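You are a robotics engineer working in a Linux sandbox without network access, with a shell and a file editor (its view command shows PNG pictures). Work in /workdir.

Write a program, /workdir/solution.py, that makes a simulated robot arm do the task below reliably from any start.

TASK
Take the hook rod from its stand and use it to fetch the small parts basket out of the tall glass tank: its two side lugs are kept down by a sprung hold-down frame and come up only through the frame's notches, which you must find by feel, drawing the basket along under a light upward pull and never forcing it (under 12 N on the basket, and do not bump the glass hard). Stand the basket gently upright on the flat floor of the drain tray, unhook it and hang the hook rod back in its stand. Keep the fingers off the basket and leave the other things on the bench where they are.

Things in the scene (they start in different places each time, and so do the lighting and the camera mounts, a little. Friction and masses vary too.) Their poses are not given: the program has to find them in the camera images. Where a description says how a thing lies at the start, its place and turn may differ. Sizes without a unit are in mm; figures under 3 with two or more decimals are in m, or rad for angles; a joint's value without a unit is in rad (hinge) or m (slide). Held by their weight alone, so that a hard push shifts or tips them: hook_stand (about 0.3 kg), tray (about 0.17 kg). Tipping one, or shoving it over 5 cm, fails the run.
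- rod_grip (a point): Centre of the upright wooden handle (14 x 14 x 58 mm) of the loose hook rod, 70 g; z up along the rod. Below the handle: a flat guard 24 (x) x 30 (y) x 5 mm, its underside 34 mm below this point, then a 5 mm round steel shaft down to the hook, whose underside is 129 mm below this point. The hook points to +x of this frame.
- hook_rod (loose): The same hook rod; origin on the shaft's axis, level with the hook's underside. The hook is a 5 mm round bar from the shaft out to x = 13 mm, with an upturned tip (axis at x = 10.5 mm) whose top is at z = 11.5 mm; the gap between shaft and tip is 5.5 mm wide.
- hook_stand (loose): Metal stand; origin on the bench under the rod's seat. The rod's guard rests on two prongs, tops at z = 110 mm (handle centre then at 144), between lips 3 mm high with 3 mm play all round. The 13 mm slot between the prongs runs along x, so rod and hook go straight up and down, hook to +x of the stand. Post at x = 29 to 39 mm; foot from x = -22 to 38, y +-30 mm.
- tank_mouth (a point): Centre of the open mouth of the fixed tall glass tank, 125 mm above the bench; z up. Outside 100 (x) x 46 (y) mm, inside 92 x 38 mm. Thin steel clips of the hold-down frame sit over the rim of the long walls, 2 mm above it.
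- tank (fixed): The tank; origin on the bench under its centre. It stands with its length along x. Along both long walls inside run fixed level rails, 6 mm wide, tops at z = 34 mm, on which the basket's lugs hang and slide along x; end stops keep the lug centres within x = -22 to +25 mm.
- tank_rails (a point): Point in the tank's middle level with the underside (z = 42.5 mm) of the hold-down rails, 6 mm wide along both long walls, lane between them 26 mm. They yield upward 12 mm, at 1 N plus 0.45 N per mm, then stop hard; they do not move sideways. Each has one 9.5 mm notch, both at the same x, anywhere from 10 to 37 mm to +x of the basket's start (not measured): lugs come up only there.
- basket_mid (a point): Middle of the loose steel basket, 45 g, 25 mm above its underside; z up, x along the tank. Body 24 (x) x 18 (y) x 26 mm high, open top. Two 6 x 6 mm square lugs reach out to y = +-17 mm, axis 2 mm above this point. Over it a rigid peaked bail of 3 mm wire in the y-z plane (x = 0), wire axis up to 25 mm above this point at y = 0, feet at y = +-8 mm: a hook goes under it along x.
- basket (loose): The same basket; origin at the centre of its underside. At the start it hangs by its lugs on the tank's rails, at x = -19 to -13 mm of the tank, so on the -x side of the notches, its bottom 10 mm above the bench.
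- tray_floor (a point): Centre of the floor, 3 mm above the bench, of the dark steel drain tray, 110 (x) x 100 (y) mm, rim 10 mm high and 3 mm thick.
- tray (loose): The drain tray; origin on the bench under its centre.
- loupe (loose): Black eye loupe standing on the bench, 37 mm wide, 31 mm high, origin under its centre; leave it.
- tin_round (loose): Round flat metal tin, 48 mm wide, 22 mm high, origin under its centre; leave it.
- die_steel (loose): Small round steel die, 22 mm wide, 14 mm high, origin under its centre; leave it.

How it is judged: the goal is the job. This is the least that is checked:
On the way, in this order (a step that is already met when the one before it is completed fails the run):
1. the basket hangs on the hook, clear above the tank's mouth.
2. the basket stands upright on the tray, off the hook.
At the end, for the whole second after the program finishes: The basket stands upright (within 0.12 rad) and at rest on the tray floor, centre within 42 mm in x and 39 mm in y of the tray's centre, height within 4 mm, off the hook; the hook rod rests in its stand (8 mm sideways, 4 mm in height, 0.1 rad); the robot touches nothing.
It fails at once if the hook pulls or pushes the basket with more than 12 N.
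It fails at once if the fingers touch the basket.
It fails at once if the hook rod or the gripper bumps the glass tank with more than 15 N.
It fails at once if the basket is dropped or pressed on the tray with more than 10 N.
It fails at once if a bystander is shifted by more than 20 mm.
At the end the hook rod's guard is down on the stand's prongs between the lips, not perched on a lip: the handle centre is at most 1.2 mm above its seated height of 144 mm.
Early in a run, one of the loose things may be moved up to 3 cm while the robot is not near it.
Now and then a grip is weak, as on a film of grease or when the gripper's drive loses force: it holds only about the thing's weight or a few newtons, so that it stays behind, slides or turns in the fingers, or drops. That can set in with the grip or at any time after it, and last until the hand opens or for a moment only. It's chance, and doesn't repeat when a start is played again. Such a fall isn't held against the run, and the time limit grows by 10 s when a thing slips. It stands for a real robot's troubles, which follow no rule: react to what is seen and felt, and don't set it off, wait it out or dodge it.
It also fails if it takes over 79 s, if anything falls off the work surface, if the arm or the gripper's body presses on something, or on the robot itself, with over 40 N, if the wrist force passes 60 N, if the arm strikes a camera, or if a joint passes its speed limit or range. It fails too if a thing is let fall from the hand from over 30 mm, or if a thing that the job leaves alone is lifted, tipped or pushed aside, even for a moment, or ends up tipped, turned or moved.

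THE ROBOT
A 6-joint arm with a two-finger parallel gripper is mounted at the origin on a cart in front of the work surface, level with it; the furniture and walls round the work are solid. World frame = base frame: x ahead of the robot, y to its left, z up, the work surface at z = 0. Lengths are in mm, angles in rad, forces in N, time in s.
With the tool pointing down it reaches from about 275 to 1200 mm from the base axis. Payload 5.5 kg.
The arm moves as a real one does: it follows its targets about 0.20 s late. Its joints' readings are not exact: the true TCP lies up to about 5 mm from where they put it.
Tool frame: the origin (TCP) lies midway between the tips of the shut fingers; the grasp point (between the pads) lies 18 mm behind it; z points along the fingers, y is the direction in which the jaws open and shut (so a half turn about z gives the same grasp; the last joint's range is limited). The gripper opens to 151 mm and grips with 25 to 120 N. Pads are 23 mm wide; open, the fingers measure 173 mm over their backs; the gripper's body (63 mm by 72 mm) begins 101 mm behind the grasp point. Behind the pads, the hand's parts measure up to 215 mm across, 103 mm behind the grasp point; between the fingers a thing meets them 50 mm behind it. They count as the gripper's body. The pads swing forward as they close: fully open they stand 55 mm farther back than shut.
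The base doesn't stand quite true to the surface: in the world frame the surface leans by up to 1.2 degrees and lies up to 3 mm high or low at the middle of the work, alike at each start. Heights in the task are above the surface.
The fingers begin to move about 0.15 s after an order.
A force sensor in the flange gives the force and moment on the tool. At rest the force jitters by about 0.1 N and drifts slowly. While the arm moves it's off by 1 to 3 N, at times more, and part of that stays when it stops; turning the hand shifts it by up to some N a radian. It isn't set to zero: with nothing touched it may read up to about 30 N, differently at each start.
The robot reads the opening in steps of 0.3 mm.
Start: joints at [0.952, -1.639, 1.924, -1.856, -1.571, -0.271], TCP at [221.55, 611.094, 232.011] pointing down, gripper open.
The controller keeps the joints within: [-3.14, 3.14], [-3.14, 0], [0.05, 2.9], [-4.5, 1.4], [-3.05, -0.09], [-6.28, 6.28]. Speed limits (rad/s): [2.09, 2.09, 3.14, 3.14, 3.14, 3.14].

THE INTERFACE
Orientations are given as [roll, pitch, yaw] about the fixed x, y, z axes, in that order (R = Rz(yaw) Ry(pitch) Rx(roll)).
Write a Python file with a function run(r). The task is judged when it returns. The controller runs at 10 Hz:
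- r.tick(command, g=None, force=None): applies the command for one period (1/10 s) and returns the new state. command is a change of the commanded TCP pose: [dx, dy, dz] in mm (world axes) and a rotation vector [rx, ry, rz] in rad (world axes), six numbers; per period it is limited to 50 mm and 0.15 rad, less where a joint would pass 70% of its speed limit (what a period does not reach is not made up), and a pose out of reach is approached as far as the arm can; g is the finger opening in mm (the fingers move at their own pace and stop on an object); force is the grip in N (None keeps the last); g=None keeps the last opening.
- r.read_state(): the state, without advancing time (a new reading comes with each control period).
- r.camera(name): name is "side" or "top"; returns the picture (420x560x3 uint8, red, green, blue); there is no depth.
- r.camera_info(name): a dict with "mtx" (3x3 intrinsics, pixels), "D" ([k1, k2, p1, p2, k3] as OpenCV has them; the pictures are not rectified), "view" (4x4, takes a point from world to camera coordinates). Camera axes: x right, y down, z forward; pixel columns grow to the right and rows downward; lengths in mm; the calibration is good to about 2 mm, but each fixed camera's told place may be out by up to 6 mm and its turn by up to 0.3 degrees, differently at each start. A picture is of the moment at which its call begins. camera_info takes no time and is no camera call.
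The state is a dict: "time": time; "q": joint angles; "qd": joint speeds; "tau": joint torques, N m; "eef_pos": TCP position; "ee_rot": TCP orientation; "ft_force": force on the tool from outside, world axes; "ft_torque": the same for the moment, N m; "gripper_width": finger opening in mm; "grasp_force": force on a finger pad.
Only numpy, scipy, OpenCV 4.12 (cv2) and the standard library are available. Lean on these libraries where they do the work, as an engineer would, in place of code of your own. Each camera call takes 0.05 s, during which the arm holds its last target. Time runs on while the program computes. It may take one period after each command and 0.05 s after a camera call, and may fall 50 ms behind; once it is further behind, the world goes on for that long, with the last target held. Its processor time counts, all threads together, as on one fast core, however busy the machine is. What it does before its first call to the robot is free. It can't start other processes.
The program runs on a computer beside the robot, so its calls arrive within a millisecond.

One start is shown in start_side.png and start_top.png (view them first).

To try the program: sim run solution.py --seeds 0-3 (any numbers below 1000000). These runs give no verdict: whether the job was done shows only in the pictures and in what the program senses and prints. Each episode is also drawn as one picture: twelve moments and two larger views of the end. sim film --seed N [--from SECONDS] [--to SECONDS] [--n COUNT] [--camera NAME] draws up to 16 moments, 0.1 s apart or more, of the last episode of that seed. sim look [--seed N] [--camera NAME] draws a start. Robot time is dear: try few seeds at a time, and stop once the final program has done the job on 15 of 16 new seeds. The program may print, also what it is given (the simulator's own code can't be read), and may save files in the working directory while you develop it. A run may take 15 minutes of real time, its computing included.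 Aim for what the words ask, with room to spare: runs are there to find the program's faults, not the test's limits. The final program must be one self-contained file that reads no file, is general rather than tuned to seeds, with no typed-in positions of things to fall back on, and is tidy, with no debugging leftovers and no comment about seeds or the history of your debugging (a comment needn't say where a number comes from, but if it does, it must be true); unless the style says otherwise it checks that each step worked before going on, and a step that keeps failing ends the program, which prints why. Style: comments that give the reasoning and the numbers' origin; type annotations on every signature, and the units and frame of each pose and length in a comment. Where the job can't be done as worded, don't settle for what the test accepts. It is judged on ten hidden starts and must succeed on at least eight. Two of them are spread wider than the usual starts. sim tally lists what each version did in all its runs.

View /workdir/start_side.png

View /workdir/start_top.png

```bash
cd /workdir; ls -la; sim --help; sim run --help; sim look --help; sim film --help; nproc; python3 -c "import cv2,scipy,numpy;print(cv2.__version__,scipy.__version__,numpy.__version__)"; pip list 2>/dev/null
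```

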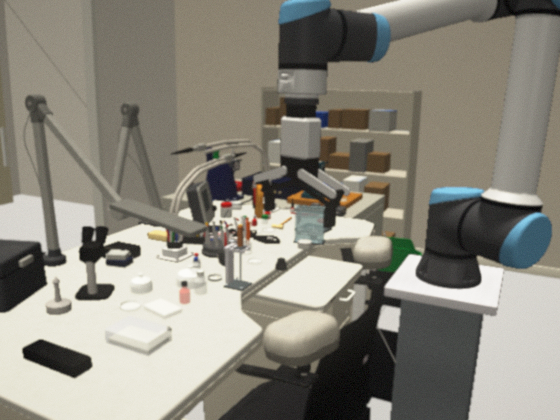

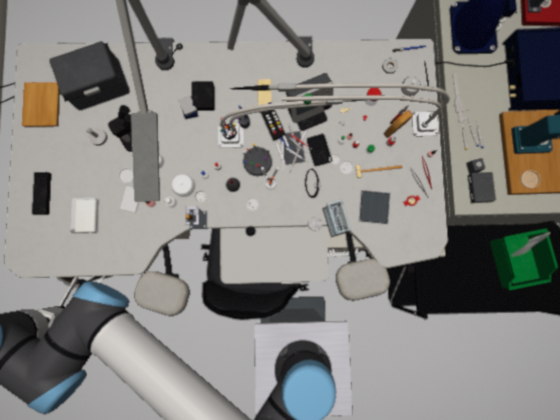

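```text
total 664
drwxr-xr-x  3 agent agent   4096 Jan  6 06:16 .
drwxr-xr-x 23 root  root    4096 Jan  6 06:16 ..
drwxr-xr-x  2 agent agent   4096 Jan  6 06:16 pics
-rw-r--r--  1 agent agent 384656 Jan  1  1970 start_side.png
-rw-r--r--  1 agent agent 280963 Jan  1  1970 start_top.png
usage: sim [-h] {run,look,film,tally} ...

positional arguments:
  {run,look,film,tally}

options:
  -h, --help            show this help message and exit
usage: sim run [-h] [--seeds SEEDS] [--film] program

positional arguments:
  program

options:
  -h, --help     show this help message and exit
  --seeds SEEDS
  --film
usage: sim look [-h] [--seed SEED] [--camera CAMERA]

options:
  -h, --help       show this help message and exit
  --seed SEED
  --camera CAMERA
usage: sim film [-h] [--seed SEED] [--from START] [--to STOP] [--n N]
                [--camera CAMERA]

options:
  -h, --help       show this help message and exit
  --seed SEED
  --from START
  --to STOP
  --n N
  --camera CAMERA
4
4.12.0 1.16.1 2.3.5
```

```bash
cd /workdir; mkdir -p d; cat > cap.py <<'E'
import numpy as np, cv2, pickle, time, os
def run(r):
    s=r.read_state(); print(s)
    d={'s':s}
    for c in ('side','top'):
        d[c+'_i']=r.camera_info(c); print(d[c+'_i'])
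        d[c]=[r.camera(c) for _ in range(6)]
    n=len([f for f in os.listdir('/workdir/d') if f.startswith('cap')])
    pickle.dump(d,open('/workdir/d/cap_%d_%d.pkl'%(time.time()*1000,os.getpid()),'wb'))
E
time sim run cap.py --seeds 0-1; ls d pics; sim tally
```

```text
seed 0: ran (1.9 s)
  peaks (forces smoothed over 0.04 s; joint_speed as a share of its limit): {'wrist_N': 0.03, 'joint_speed': 0.0}
  printed:
    {'time': 0.0, 'q': array([ 0.95198661, -1.63870739,  1.92422569, -1.85629493, -1.57079997,
           -0.27103509]), 'qd': array([ 8.17938982e-04, -8.79151658e-05, -1.07439972e-03, -1.30439572e-03,
           -6.64727933e-04, -2.79945761e-04]), 'tau': array([-2.03780993e-03, -4.03993210e+01, -4.71915406e+01, -4.54231768e+00,
            8.44180083e-03,  5.25575001e-03]), 'eef_pos': array([221.54876239, 611.07770819, 231.99773066]), 'ee_rot': array([-3.14159089e+00,  1.99608128e-05,  1.22302170e+00]), 'ft_force': array([  8.87373041,  17.10906365, -28.66110967]), 'ft_torque': array([ 0.4246901 , -0.52968068, -0.18362008]), 'grasp_force': 0.0, 'gripper_width': 150.866}
    {'mtx': array([[511.89785804,   0.        , 277.69888989],
           [  0.        , 511.89785804, 214.64719432],
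           [  0.        ,   0.        ,   1.        ]]), 'D': array([-0.08534847,  0.        ,  0.        ,  0.        ,  0.        ]), 'view': array([[-8.95173458e-01, -4.45547512e-01, -1.23245723e-02,
             4.86983804e+02],
           [-1.04016992e-01,  2.35713904e-01, -9.66239836e-01,
             1.43361154e+02],
           [ 4.33410828e-01, -8.63670290e-01, -2.57349342e-01,
             1.49503672e+03],
           [ 0.00000000e+00,  0.00000000e+00,  0.00000000e+00,
             1.00000000e+00]])}
    {'mtx': array([[409.38484531,   0.        , 284.99102453],
           [  0.        , 409.38484531, 212.75435616],
           [  0.        ,   0.        ,   1.        ]]), 'D': array([0.02014843, 0.        , 0.        , 0.        , 0.        ]), 'view': array([[ 2.63031888e-03, -9.99960260e-01,  8.51822553e-03,
             7.39530513e+01],
           [-9.89723402e-01, -3.82106923e-03, -1.42943999e-01,
             5.48065020e+02],
           [ 1.42970867e-01, -8.05469885e-03, -9.89694121e-01,
             1.34532738e+03],
           [ 0.00000000e+00,  0.00000000e+00,  0.00000000e+00,
             1.00000000e+00]])}
seed 1: ran (1.9 s)
  peaks (forces smoothed over 0.04 s; joint_speed as a share of its limit): {'wrist_N': 0.03, 'joint_speed': 0.0}
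  printed:
    {'time': 0.0, 'q': array([ 0.95200294, -1.63869242,  1.92420292, -1.85631118, -1.57079536,
           -0.27099189]), 'qd': array([-7.49384201e-05,  5.41501131e-04, -8.83964366e-04, -8.20758100e-04,
            1.81987117e-03,  8.46660475e-04]), 'tau': array([ 7.81508277e-04, -4.04163694e+01, -4.71851060e+01, -4.54038693e+00,
            2.28084189e-02,  1.21623085e-02]), 'eef_pos': array([221.54889852, 611.09870949, 232.00551826]), 'ee_rot': array([ 3.14159242e+00, -4.45796315e-06,  1.22299483e+00]), 'ft_force': array([  2.56267371, -16.27224391,  -7.38962066]), 'ft_torque': array([-0.17291987,  0.06707405, -0.19232324]), 'grasp_force': 0.0, 'gripper_width': 150.866}
    {'mtx': array([[511.89785804,   0.        , 277.69888989],
           [  0.        , 511.89785804, 214.64719432],
           [  0.        ,   0.        ,   1.        ]]), 'D': array([-0.08534847,  0.        ,  0.        ,  0.        ,  0.        ]), 'view': array([[-9.01501939e-01, -4.32744529e-01, -5.14069708e-03,
             4.81245536e+02],
           [-1.14092918e-01,  2.49105314e-01, -9.61732473e-01,
             1.42257912e+02],
           [ 4.17465041e-01, -8.66417172e-01, -2.73942009e-01,
             1.50819168e+03],
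           [ 0.00000000e+00,  0.00000000e+00,  0.00000000e+00,
             1.00000000e+00]])}
    {'mtx': array([[409.38484531,   0.        , 284.99102453],
           [  0.        , 409.38484531, 212.75435616],
           [  0.        ,   0.        ,   1.        ]]), 'D': array([0.02014843, 0.        , 0.        , 0.        , 0.        ]), 'view': array([[-1.91903521e-02, -9.99757442e-01,  1.08067881e-02,
             6.76721197e+01],
           [-9.92759005e-01,  1.77718465e-02, -1.18801174e-01,
             5.12674917e+02],
           [ 1.18580302e-01, -1.30083726e-02, -9.92859252e-01,
             1.35425589e+03],
           [ 0.00000000e+00,  0.00000000e+00,  0.00000000e+00,
             1.00000000e+00]])}
2 run
d:
cap_1799216215004_884.pkl
cap_1799216215879_885.pkl

pics:
version 1, cap.py: 2 runs, on seeds 0-1; peak wrist force 0 N, highest fall 0 mm, largest shift of a thing to be left alone 0 mm
The program as it stands hasn't run.

real	0m24.857s
user	0m0.028s
sys	0m0.012s
```

```bash
cd /workdir; cat > v.py <<'E'
import pickle,glob,cv2,numpy as np
fs=sorted(glob.glob('d/cap_*'))
for i,f in enumerate(fs[:2]):
    d=pickle.load(open(f,'rb'))
    for c,(x0,y0,x1,y1) in (('top',(150,120,410,280)),('side',(150,170,390,330))):
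        st=np.array(d[c],float); print(st.std(0).mean())
        im=st.mean(0)[y0:y1,x0:x1,::-1].astype(np.uint8)
        cv2.imwrite(f'd/{c}{i}.png',cv2.resize(im,None,fx=5,fy=5,interpolation=cv2.INTER_CUBIC))
    for c in ('top','side'):
        print(np.linalg.inv(d[c+'_i']['view'])[:3,3])
E
python3 v.py; sim look --seed 0; ls pics
```

View /workdir/d/top0.png

View /workdir/d/side0.png

View /workdir/d/top1.png

View /workdir/d/side1.png

```text
0.537112853034945
2.0516073784497117
[ 349.89563349   86.88051368 1409.17525762]
[-197.11813261 1474.40100514  529.26984221]
0.5495825724049198
1.9729797207699926
[ 349.6732196    76.16119069 1404.76055861]
[-179.54289485 1479.54233746  552.44504912]
picture: /workdir/pics/look_1.png
look_1.png
```

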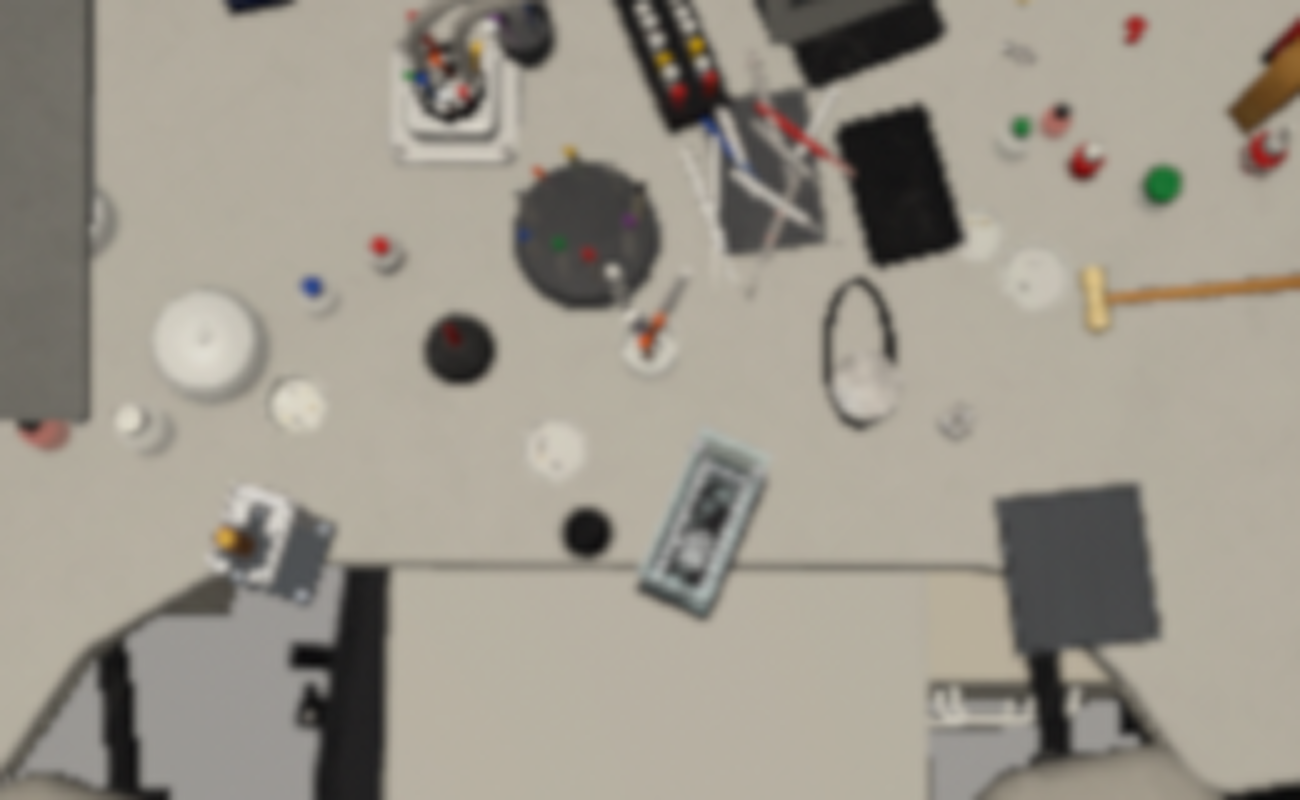

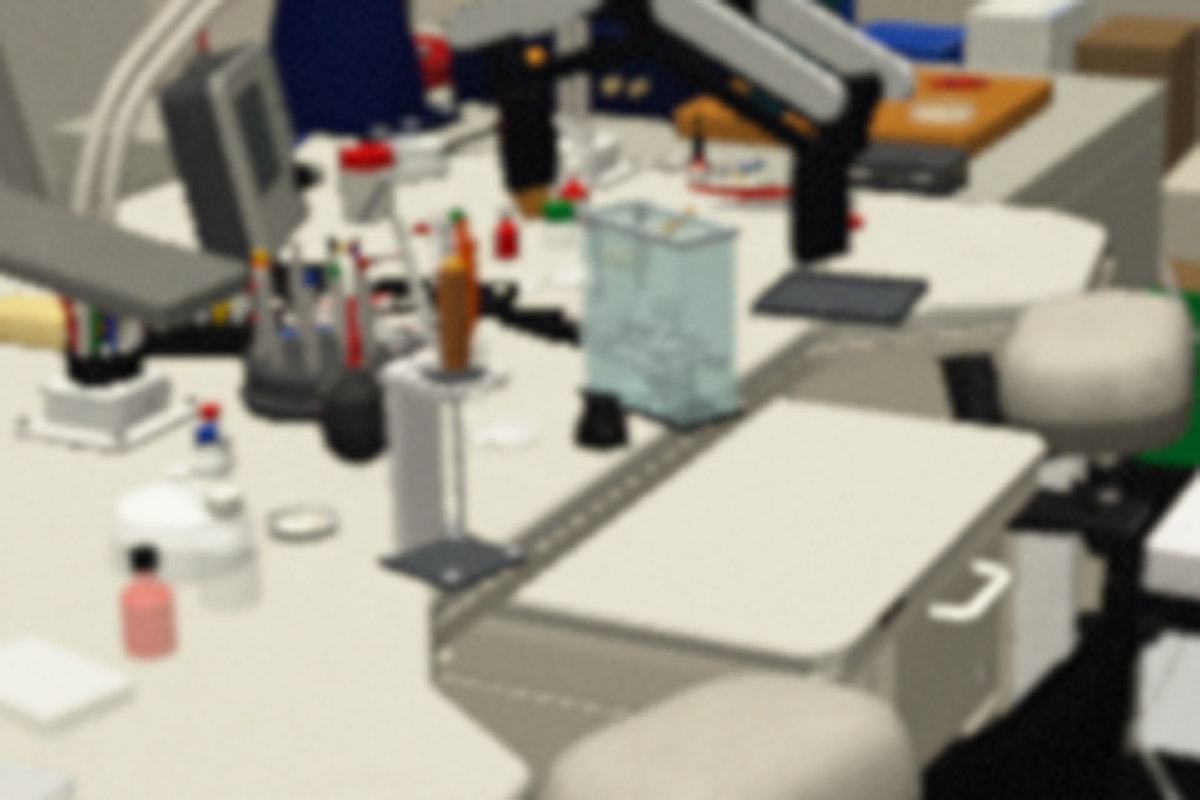

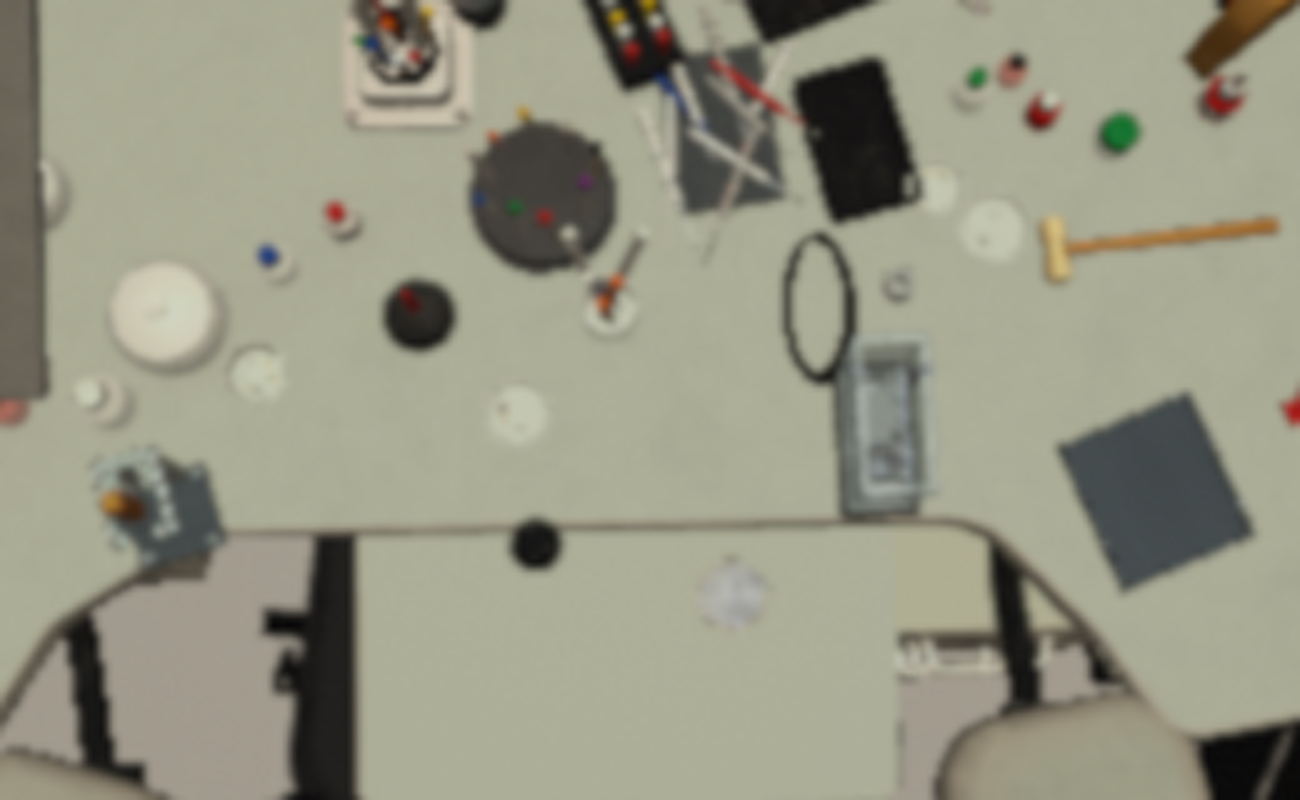

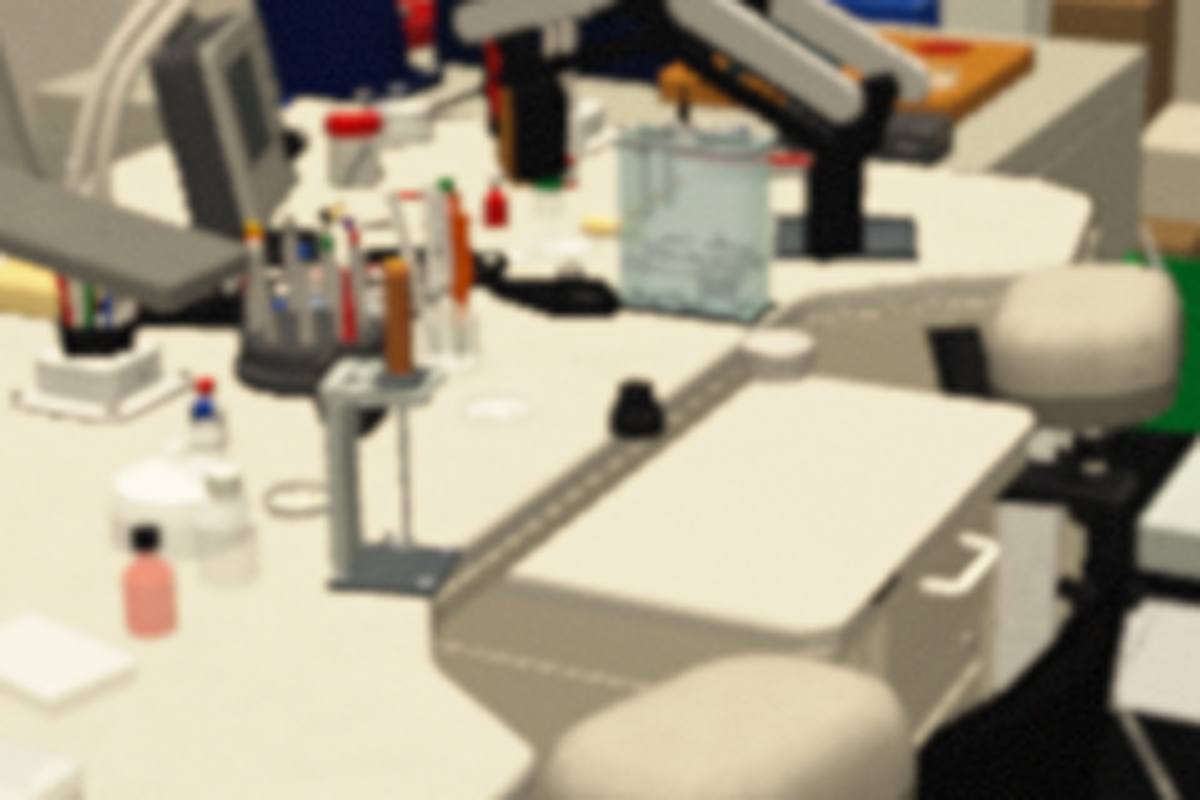

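View /workdir/pics/look_1.png

```bash
cd /workdir; sim look --seed 0 --camera x; ls -R pics; python3 -c "
import cv2;print(cv2.imread('pics/look_1.png').shape)"; sim film --seed 0 --camera x
```

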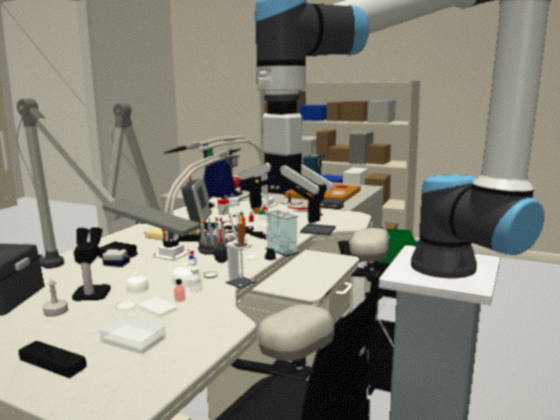

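```text
pics:
look_1.png
(420, 560, 3)
refused: cameras: side, top
refused: cameras: side, top
```

```bash
cd /workdir; rm d/cap_*; cat > cap.py <<'E'
import numpy as np, cv2, pickle, time, os
def run(r):
    d={}
    for i in range(4): r.tick([0,0,35,0,0,0])
    for i in range(5): r.tick([0]*6)
    d['s']=r.read_state()
    for c in ('side','top'):
        d[c+'_i']=r.camera_info(c)
        d[c]=[r.camera(c) for _ in range(4 if c=='side' else 2)]
    f='/workdir/d/cap_%d_%d.pkl'%(time.time()*1000,os.getpid());print(f)
    pickle.dump(d,open(f,'wb'))
E
sim run cap.py --seeds 0-19 > o.txt; python3 - <<'E'
import re,os
t=open('/workdir/o.txt').read()
for s,f in re.findall(r'seed (\d+):.*?(/workdir/d/cap_\S+)',t,re.S): os.rename(f,f'/workdir/d/s{int(s):03d}.pkl')
E
head -8 o.txt
cat > v.py <<'E'
import pickle,glob,cv2,numpy as np
fs=sorted(glob.glob('d/s0*.pkl'))
for c,(x0,y0,x1,y1),k in (('top',(140,150,430,280),1.7),('side',(190,180,380,310),2.6)):
    ims=[]
    for i,f in enumerate(fs):
        d=pickle.load(open(f,'rb'))
        st=np.array(d[c],float)
        im=st.mean(0)[y0:y1,x0:x1,::-1].astype(np.uint8)
        im=cv2.resize(im,None,fx=k,fy=k,interpolation=cv2.INTER_CUBIC);cv2.putText(im,str(i),(5,20),0,.7,(0,0,255),2);ims.append(im)
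    cv2.imwrite(f'd/{c}.png',np.vstack([np.hstack(ims[i:i+4]) for i in range(0,20,4)]))
E
python3 v.py
```

View /workdir/d/top.png

View /workdir/d/side.png

```text
seed 0: ran (2.5 s)
  peaks (forces smoothed over 0.04 s; joint_speed as a share of its limit): {'wrist_N': 3.02, 'joint_speed': 0.19}
  printed:
    /workdir/d/cap_1799216332743_997.pkl
seed 1: ran (2.5 s)
  peaks (forces smoothed over 0.04 s; joint_speed as a share of its limit): {'wrist_N': 3.02, 'joint_speed': 0.19}
  printed:
    /workdir/d/cap_1799216332766_1001.pkl
```

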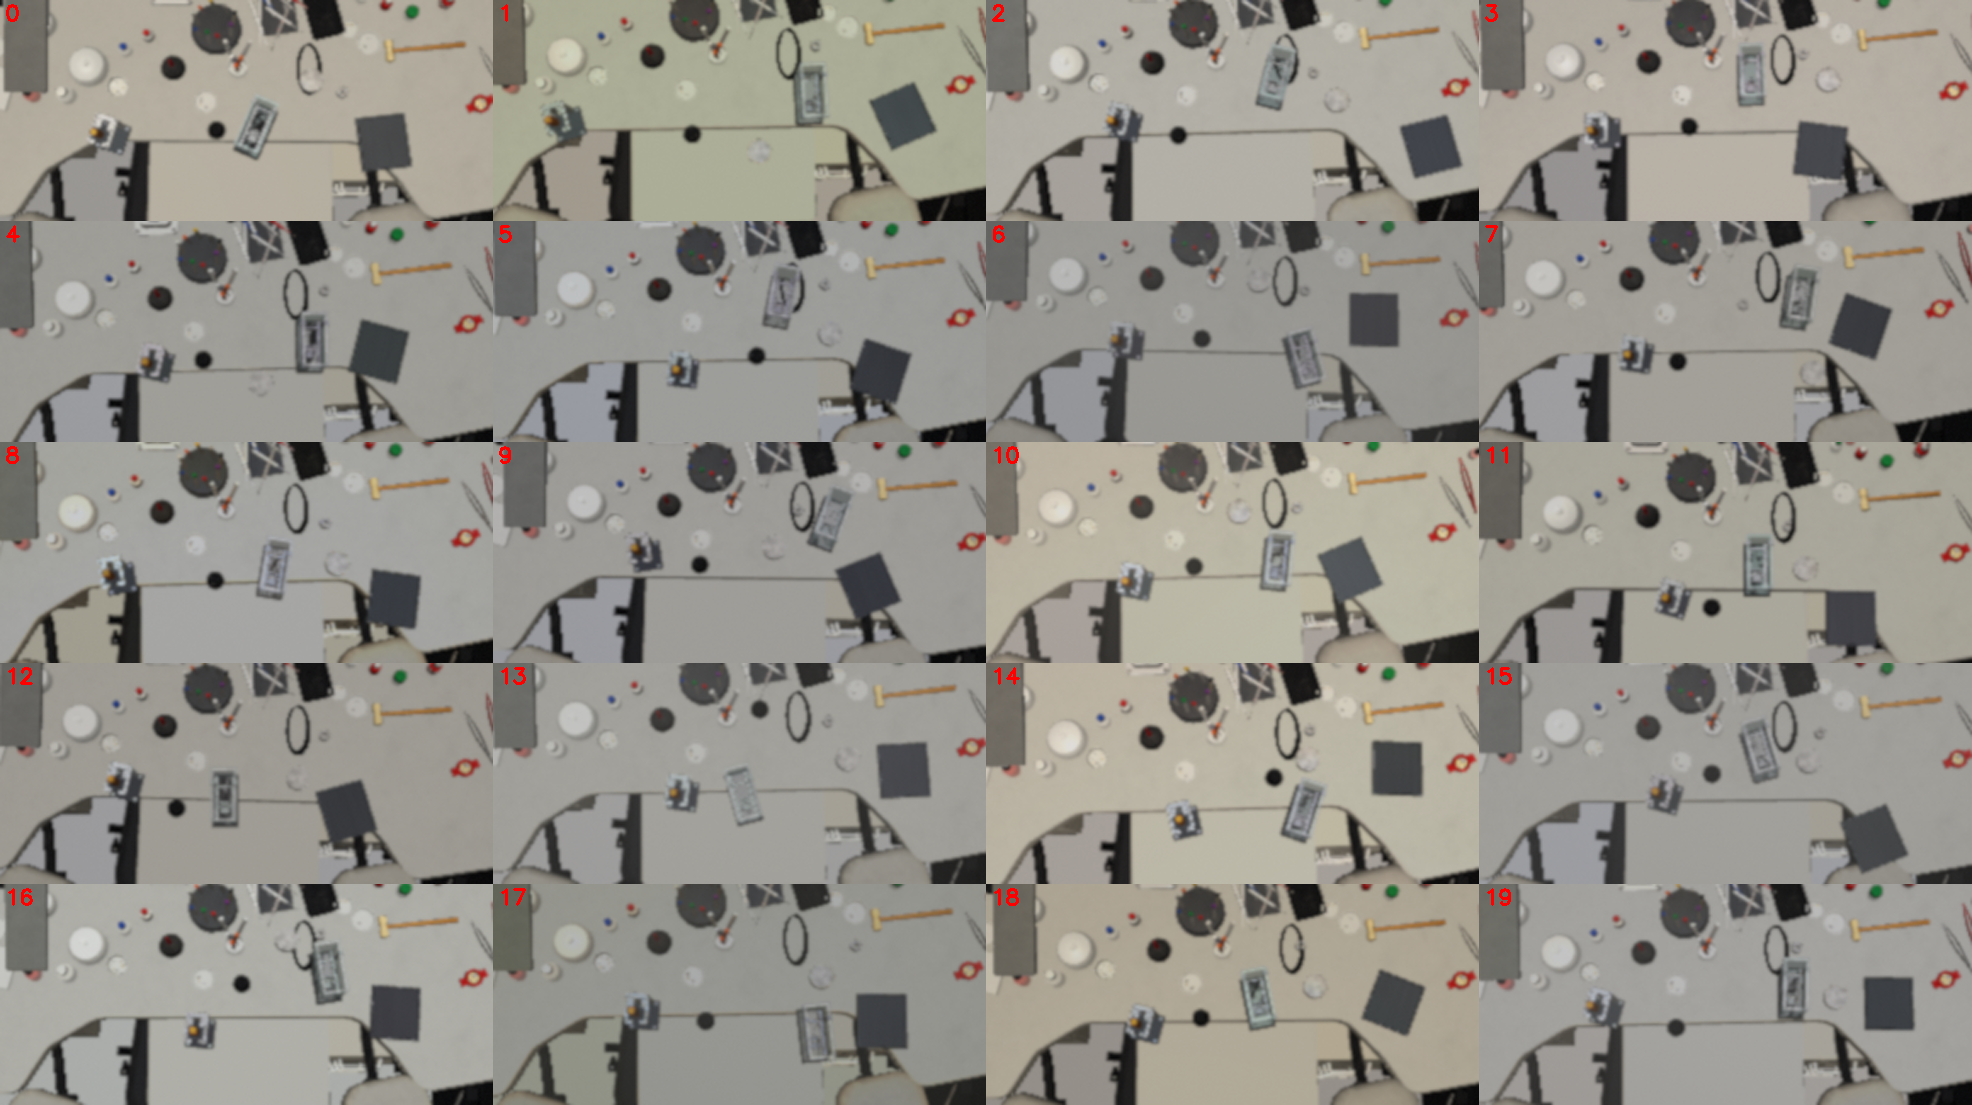

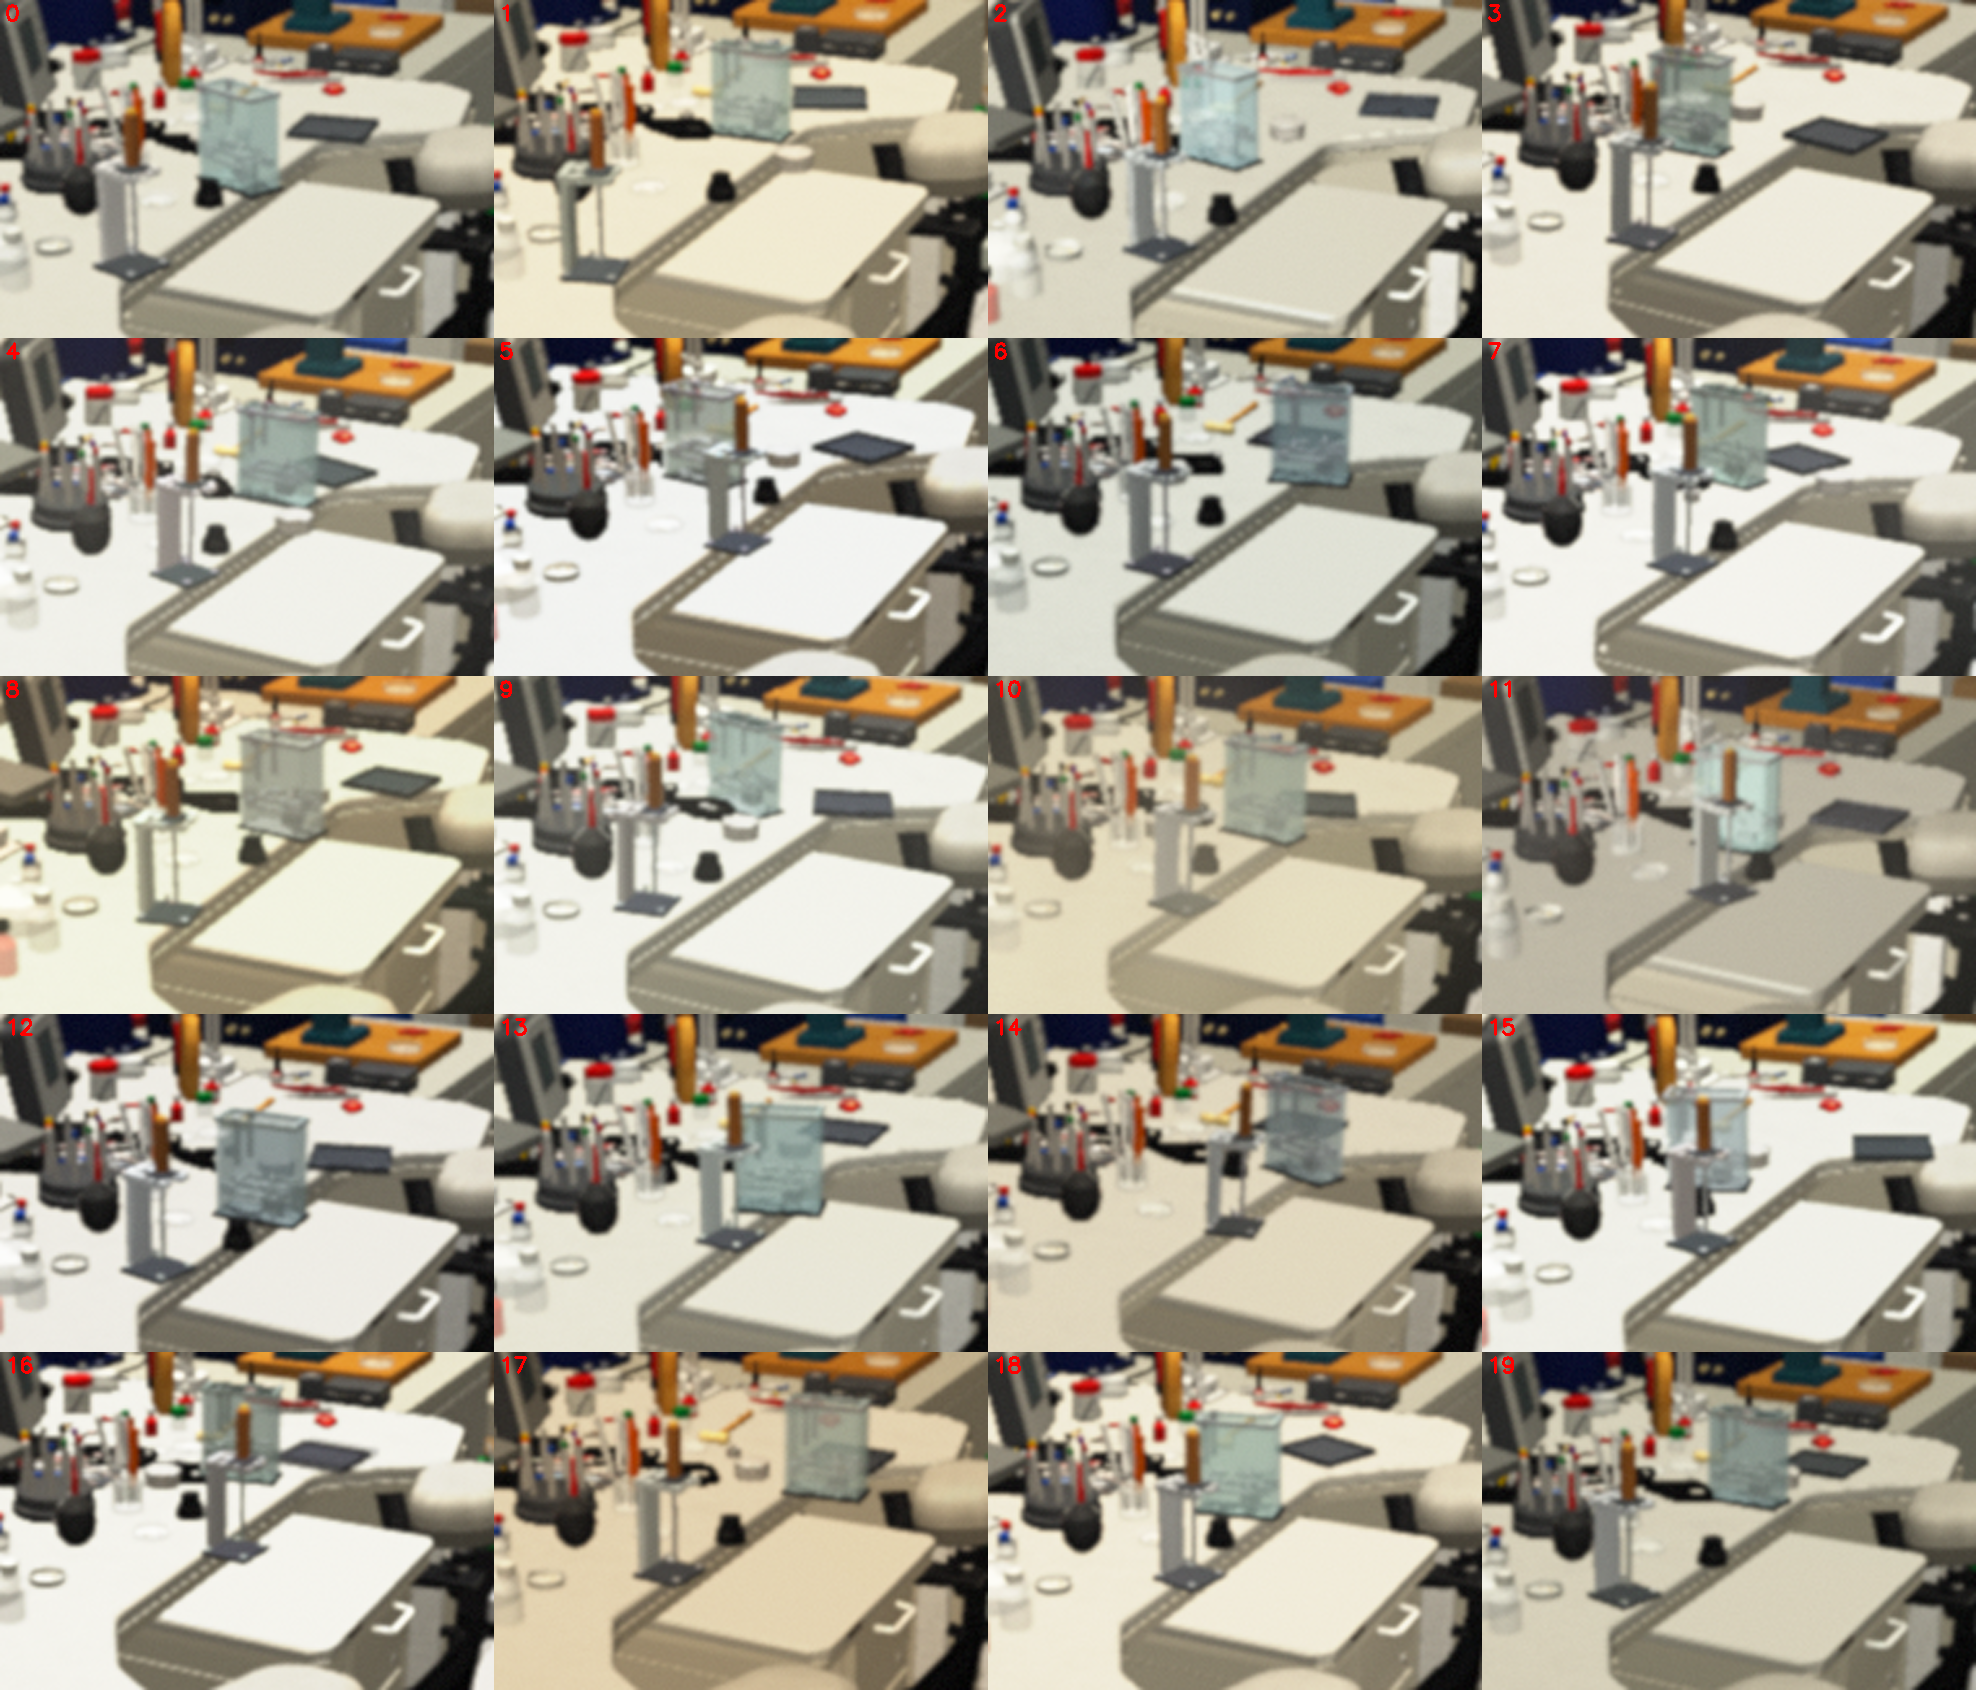

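```bash
cd /workdir; cat > v2.py <<'E'
import pickle,glob,cv2,numpy as np
fs=sorted(glob.glob('d/s0*.pkl'))
st=[(108,135),(565,122),(1122,122),(1602,130),(155,362),(683,370),(1125,340),(1636,355),(117,577),(645,552),(1135,582),(1672,598),(122,781),(681,793),(1183,820),(1664,795),(200,1031),(641,1011),(1143,1023),(1603,1007)]
tk=[(256,127),(810,95),(1275,78),(1750,75),(311,343),(781,298),(1302,359),(1799,297),(272,570),(830,520),(1276,562),(1757,566),(225,798),(743,796),(1303,811),(1758,751),(327,973),(815,1034),(1258,1000),(1794,990)]
for nm,L,h,k in (('st',st,18,10),('tk',tk,23,8)):
  ims=[]
  for i,f in enumerate(fs):
    d=pickle.load(open(f,'rb'))
    u=int((L[i][0]-493*(i%4))/1.7+140);v=int((L[i][1]-221*(i//4))/1.7+150)
    im=np.array(d['top'],float).mean(0)[v-h:v+h,u-h:u+h,::-1]
    im=np.clip(im*1.25,0,255).astype(np.uint8)
    im=cv2.resize(im,None,fx=k,fy=k,interpolation=cv2.INTER_CUBIC);cv2.putText(im,str(i),(5,20),0,.7,(0,0,255),2);ims.append(im)
  cv2.imwrite(f'd/{nm}.png',np.vstack([np.hstack(ims[i:i+5]) for i in range(0,20,5)]))
E
python3 v2.py
```

View /workdir/d/st.png

View /workdir/d/tk.png

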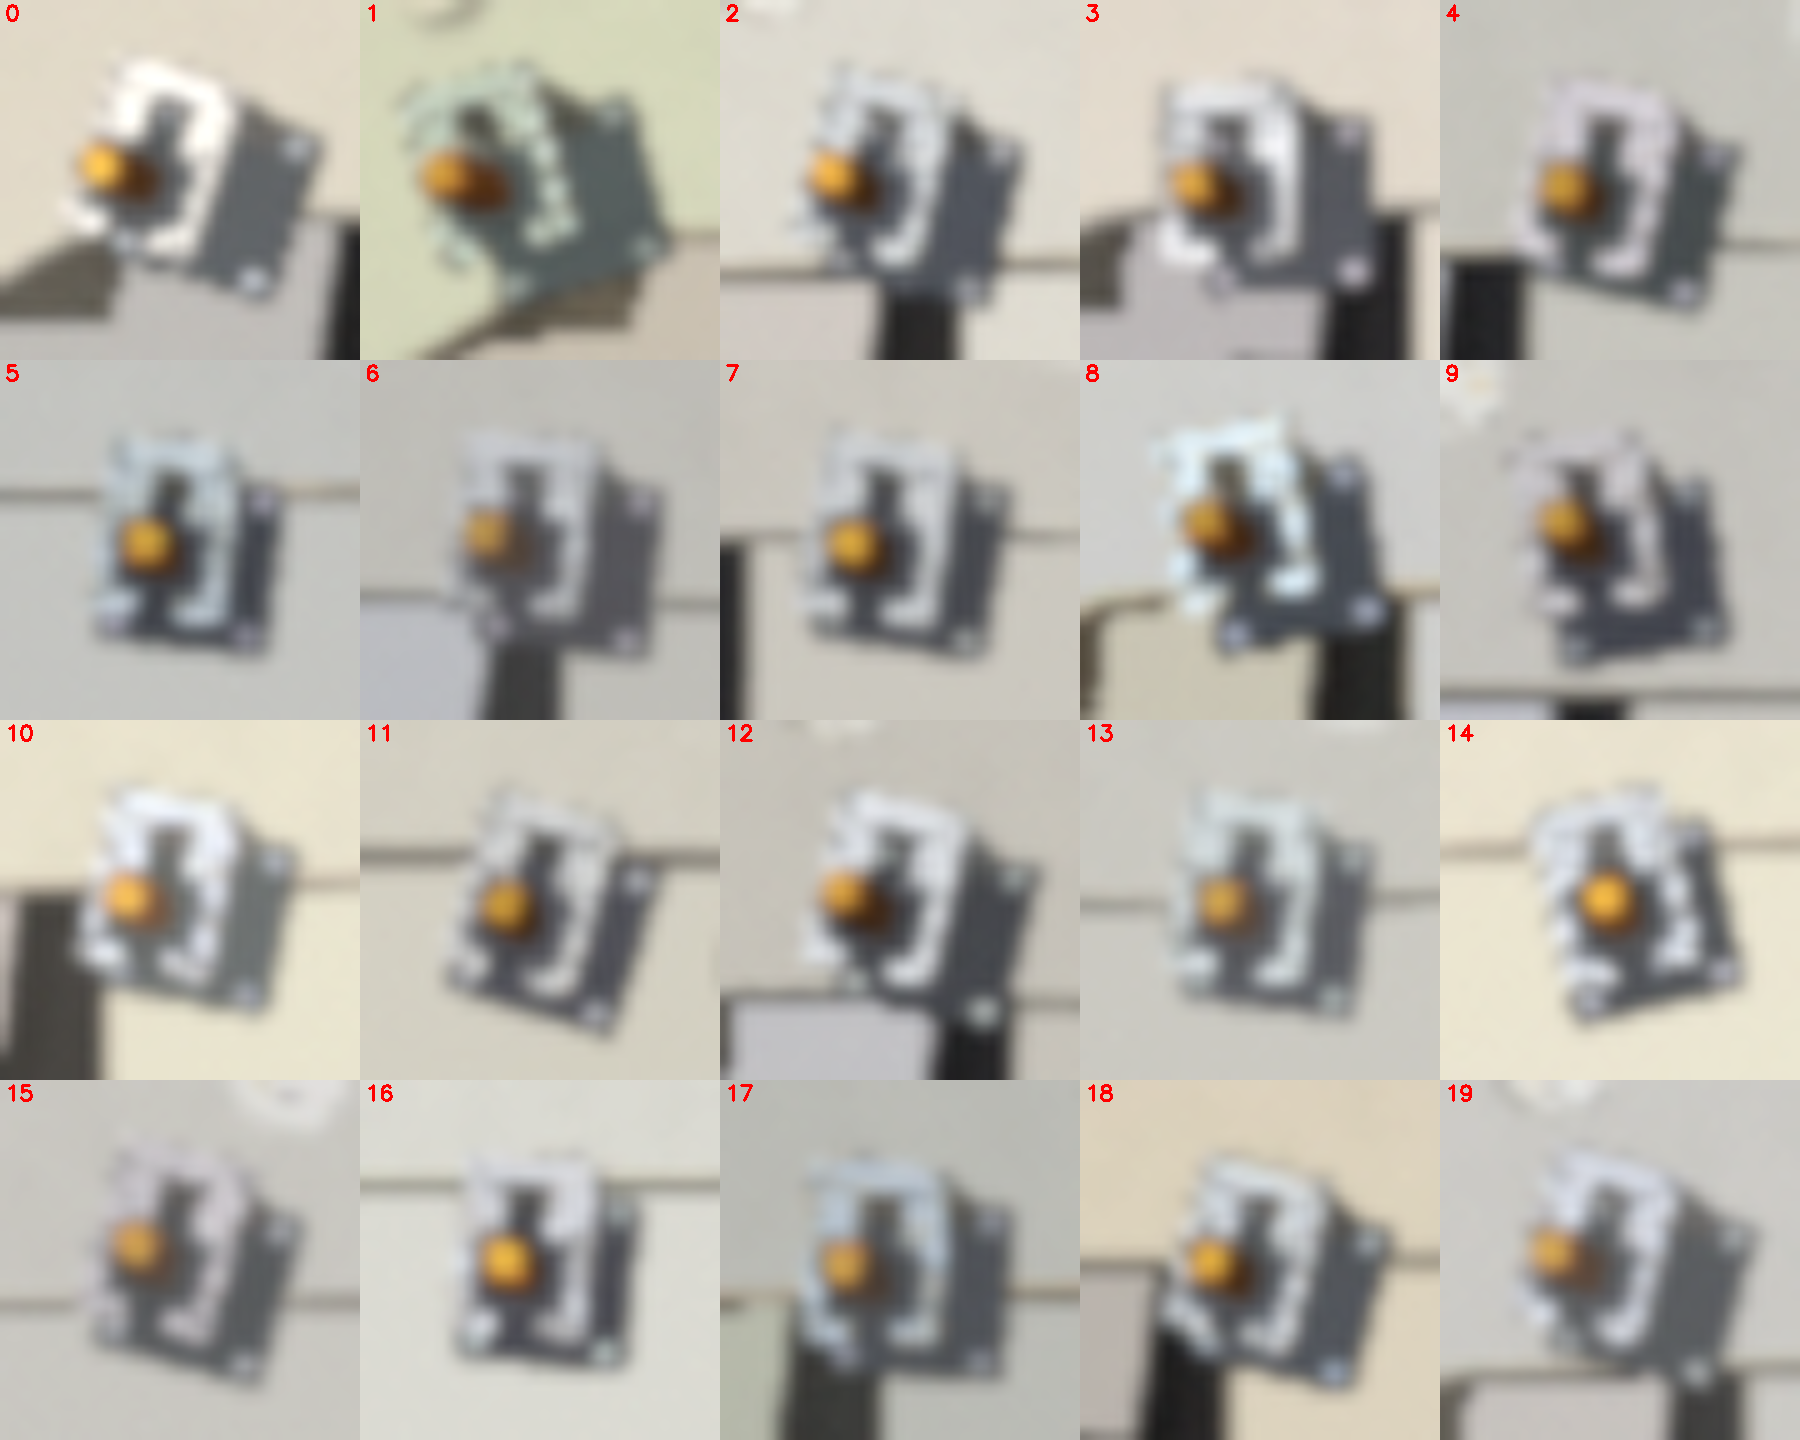

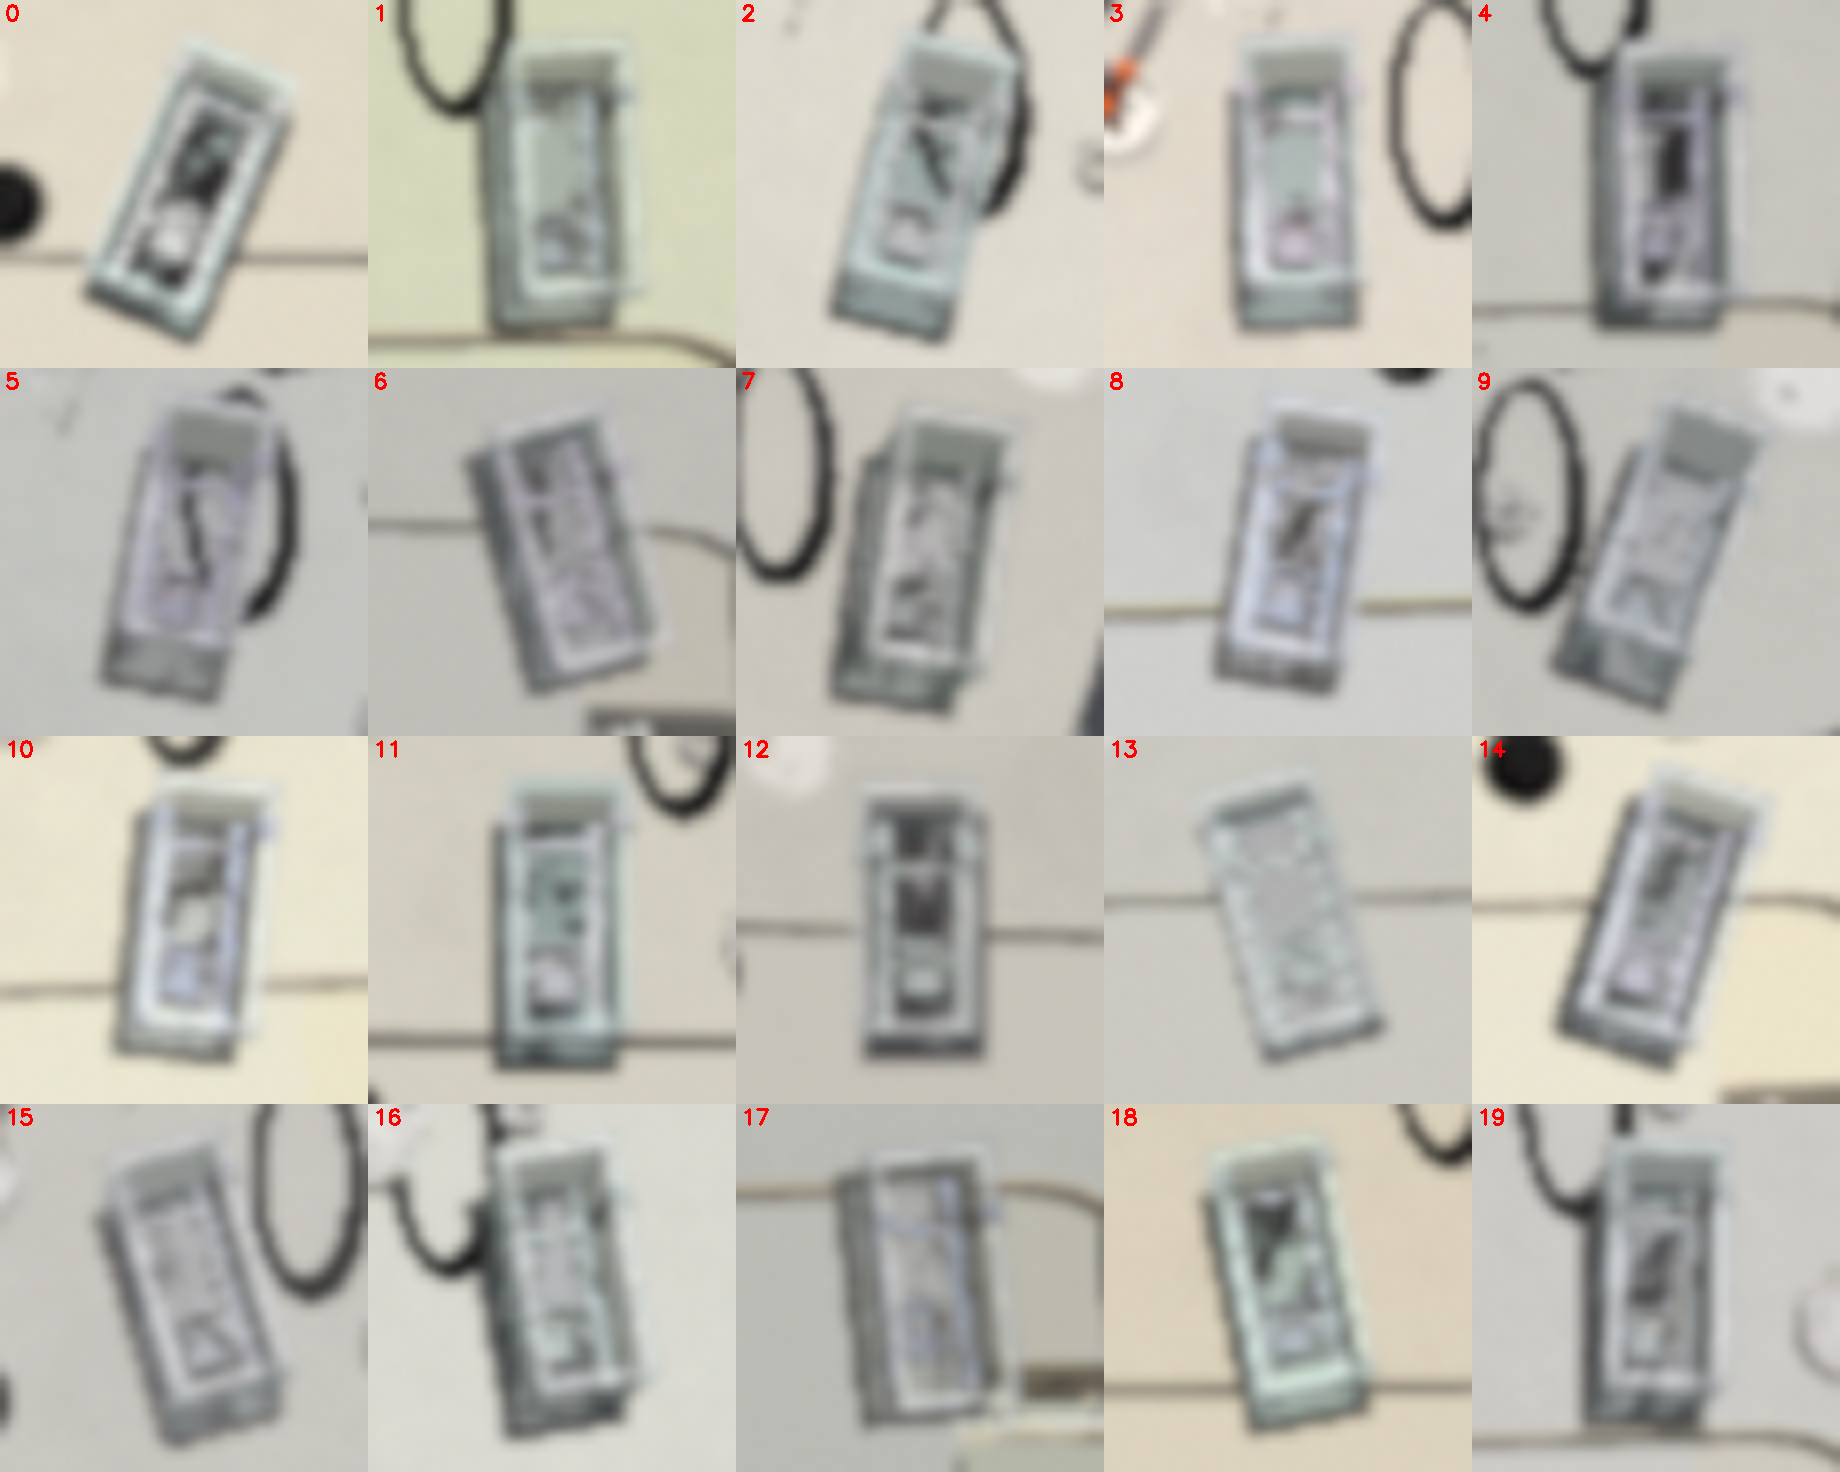

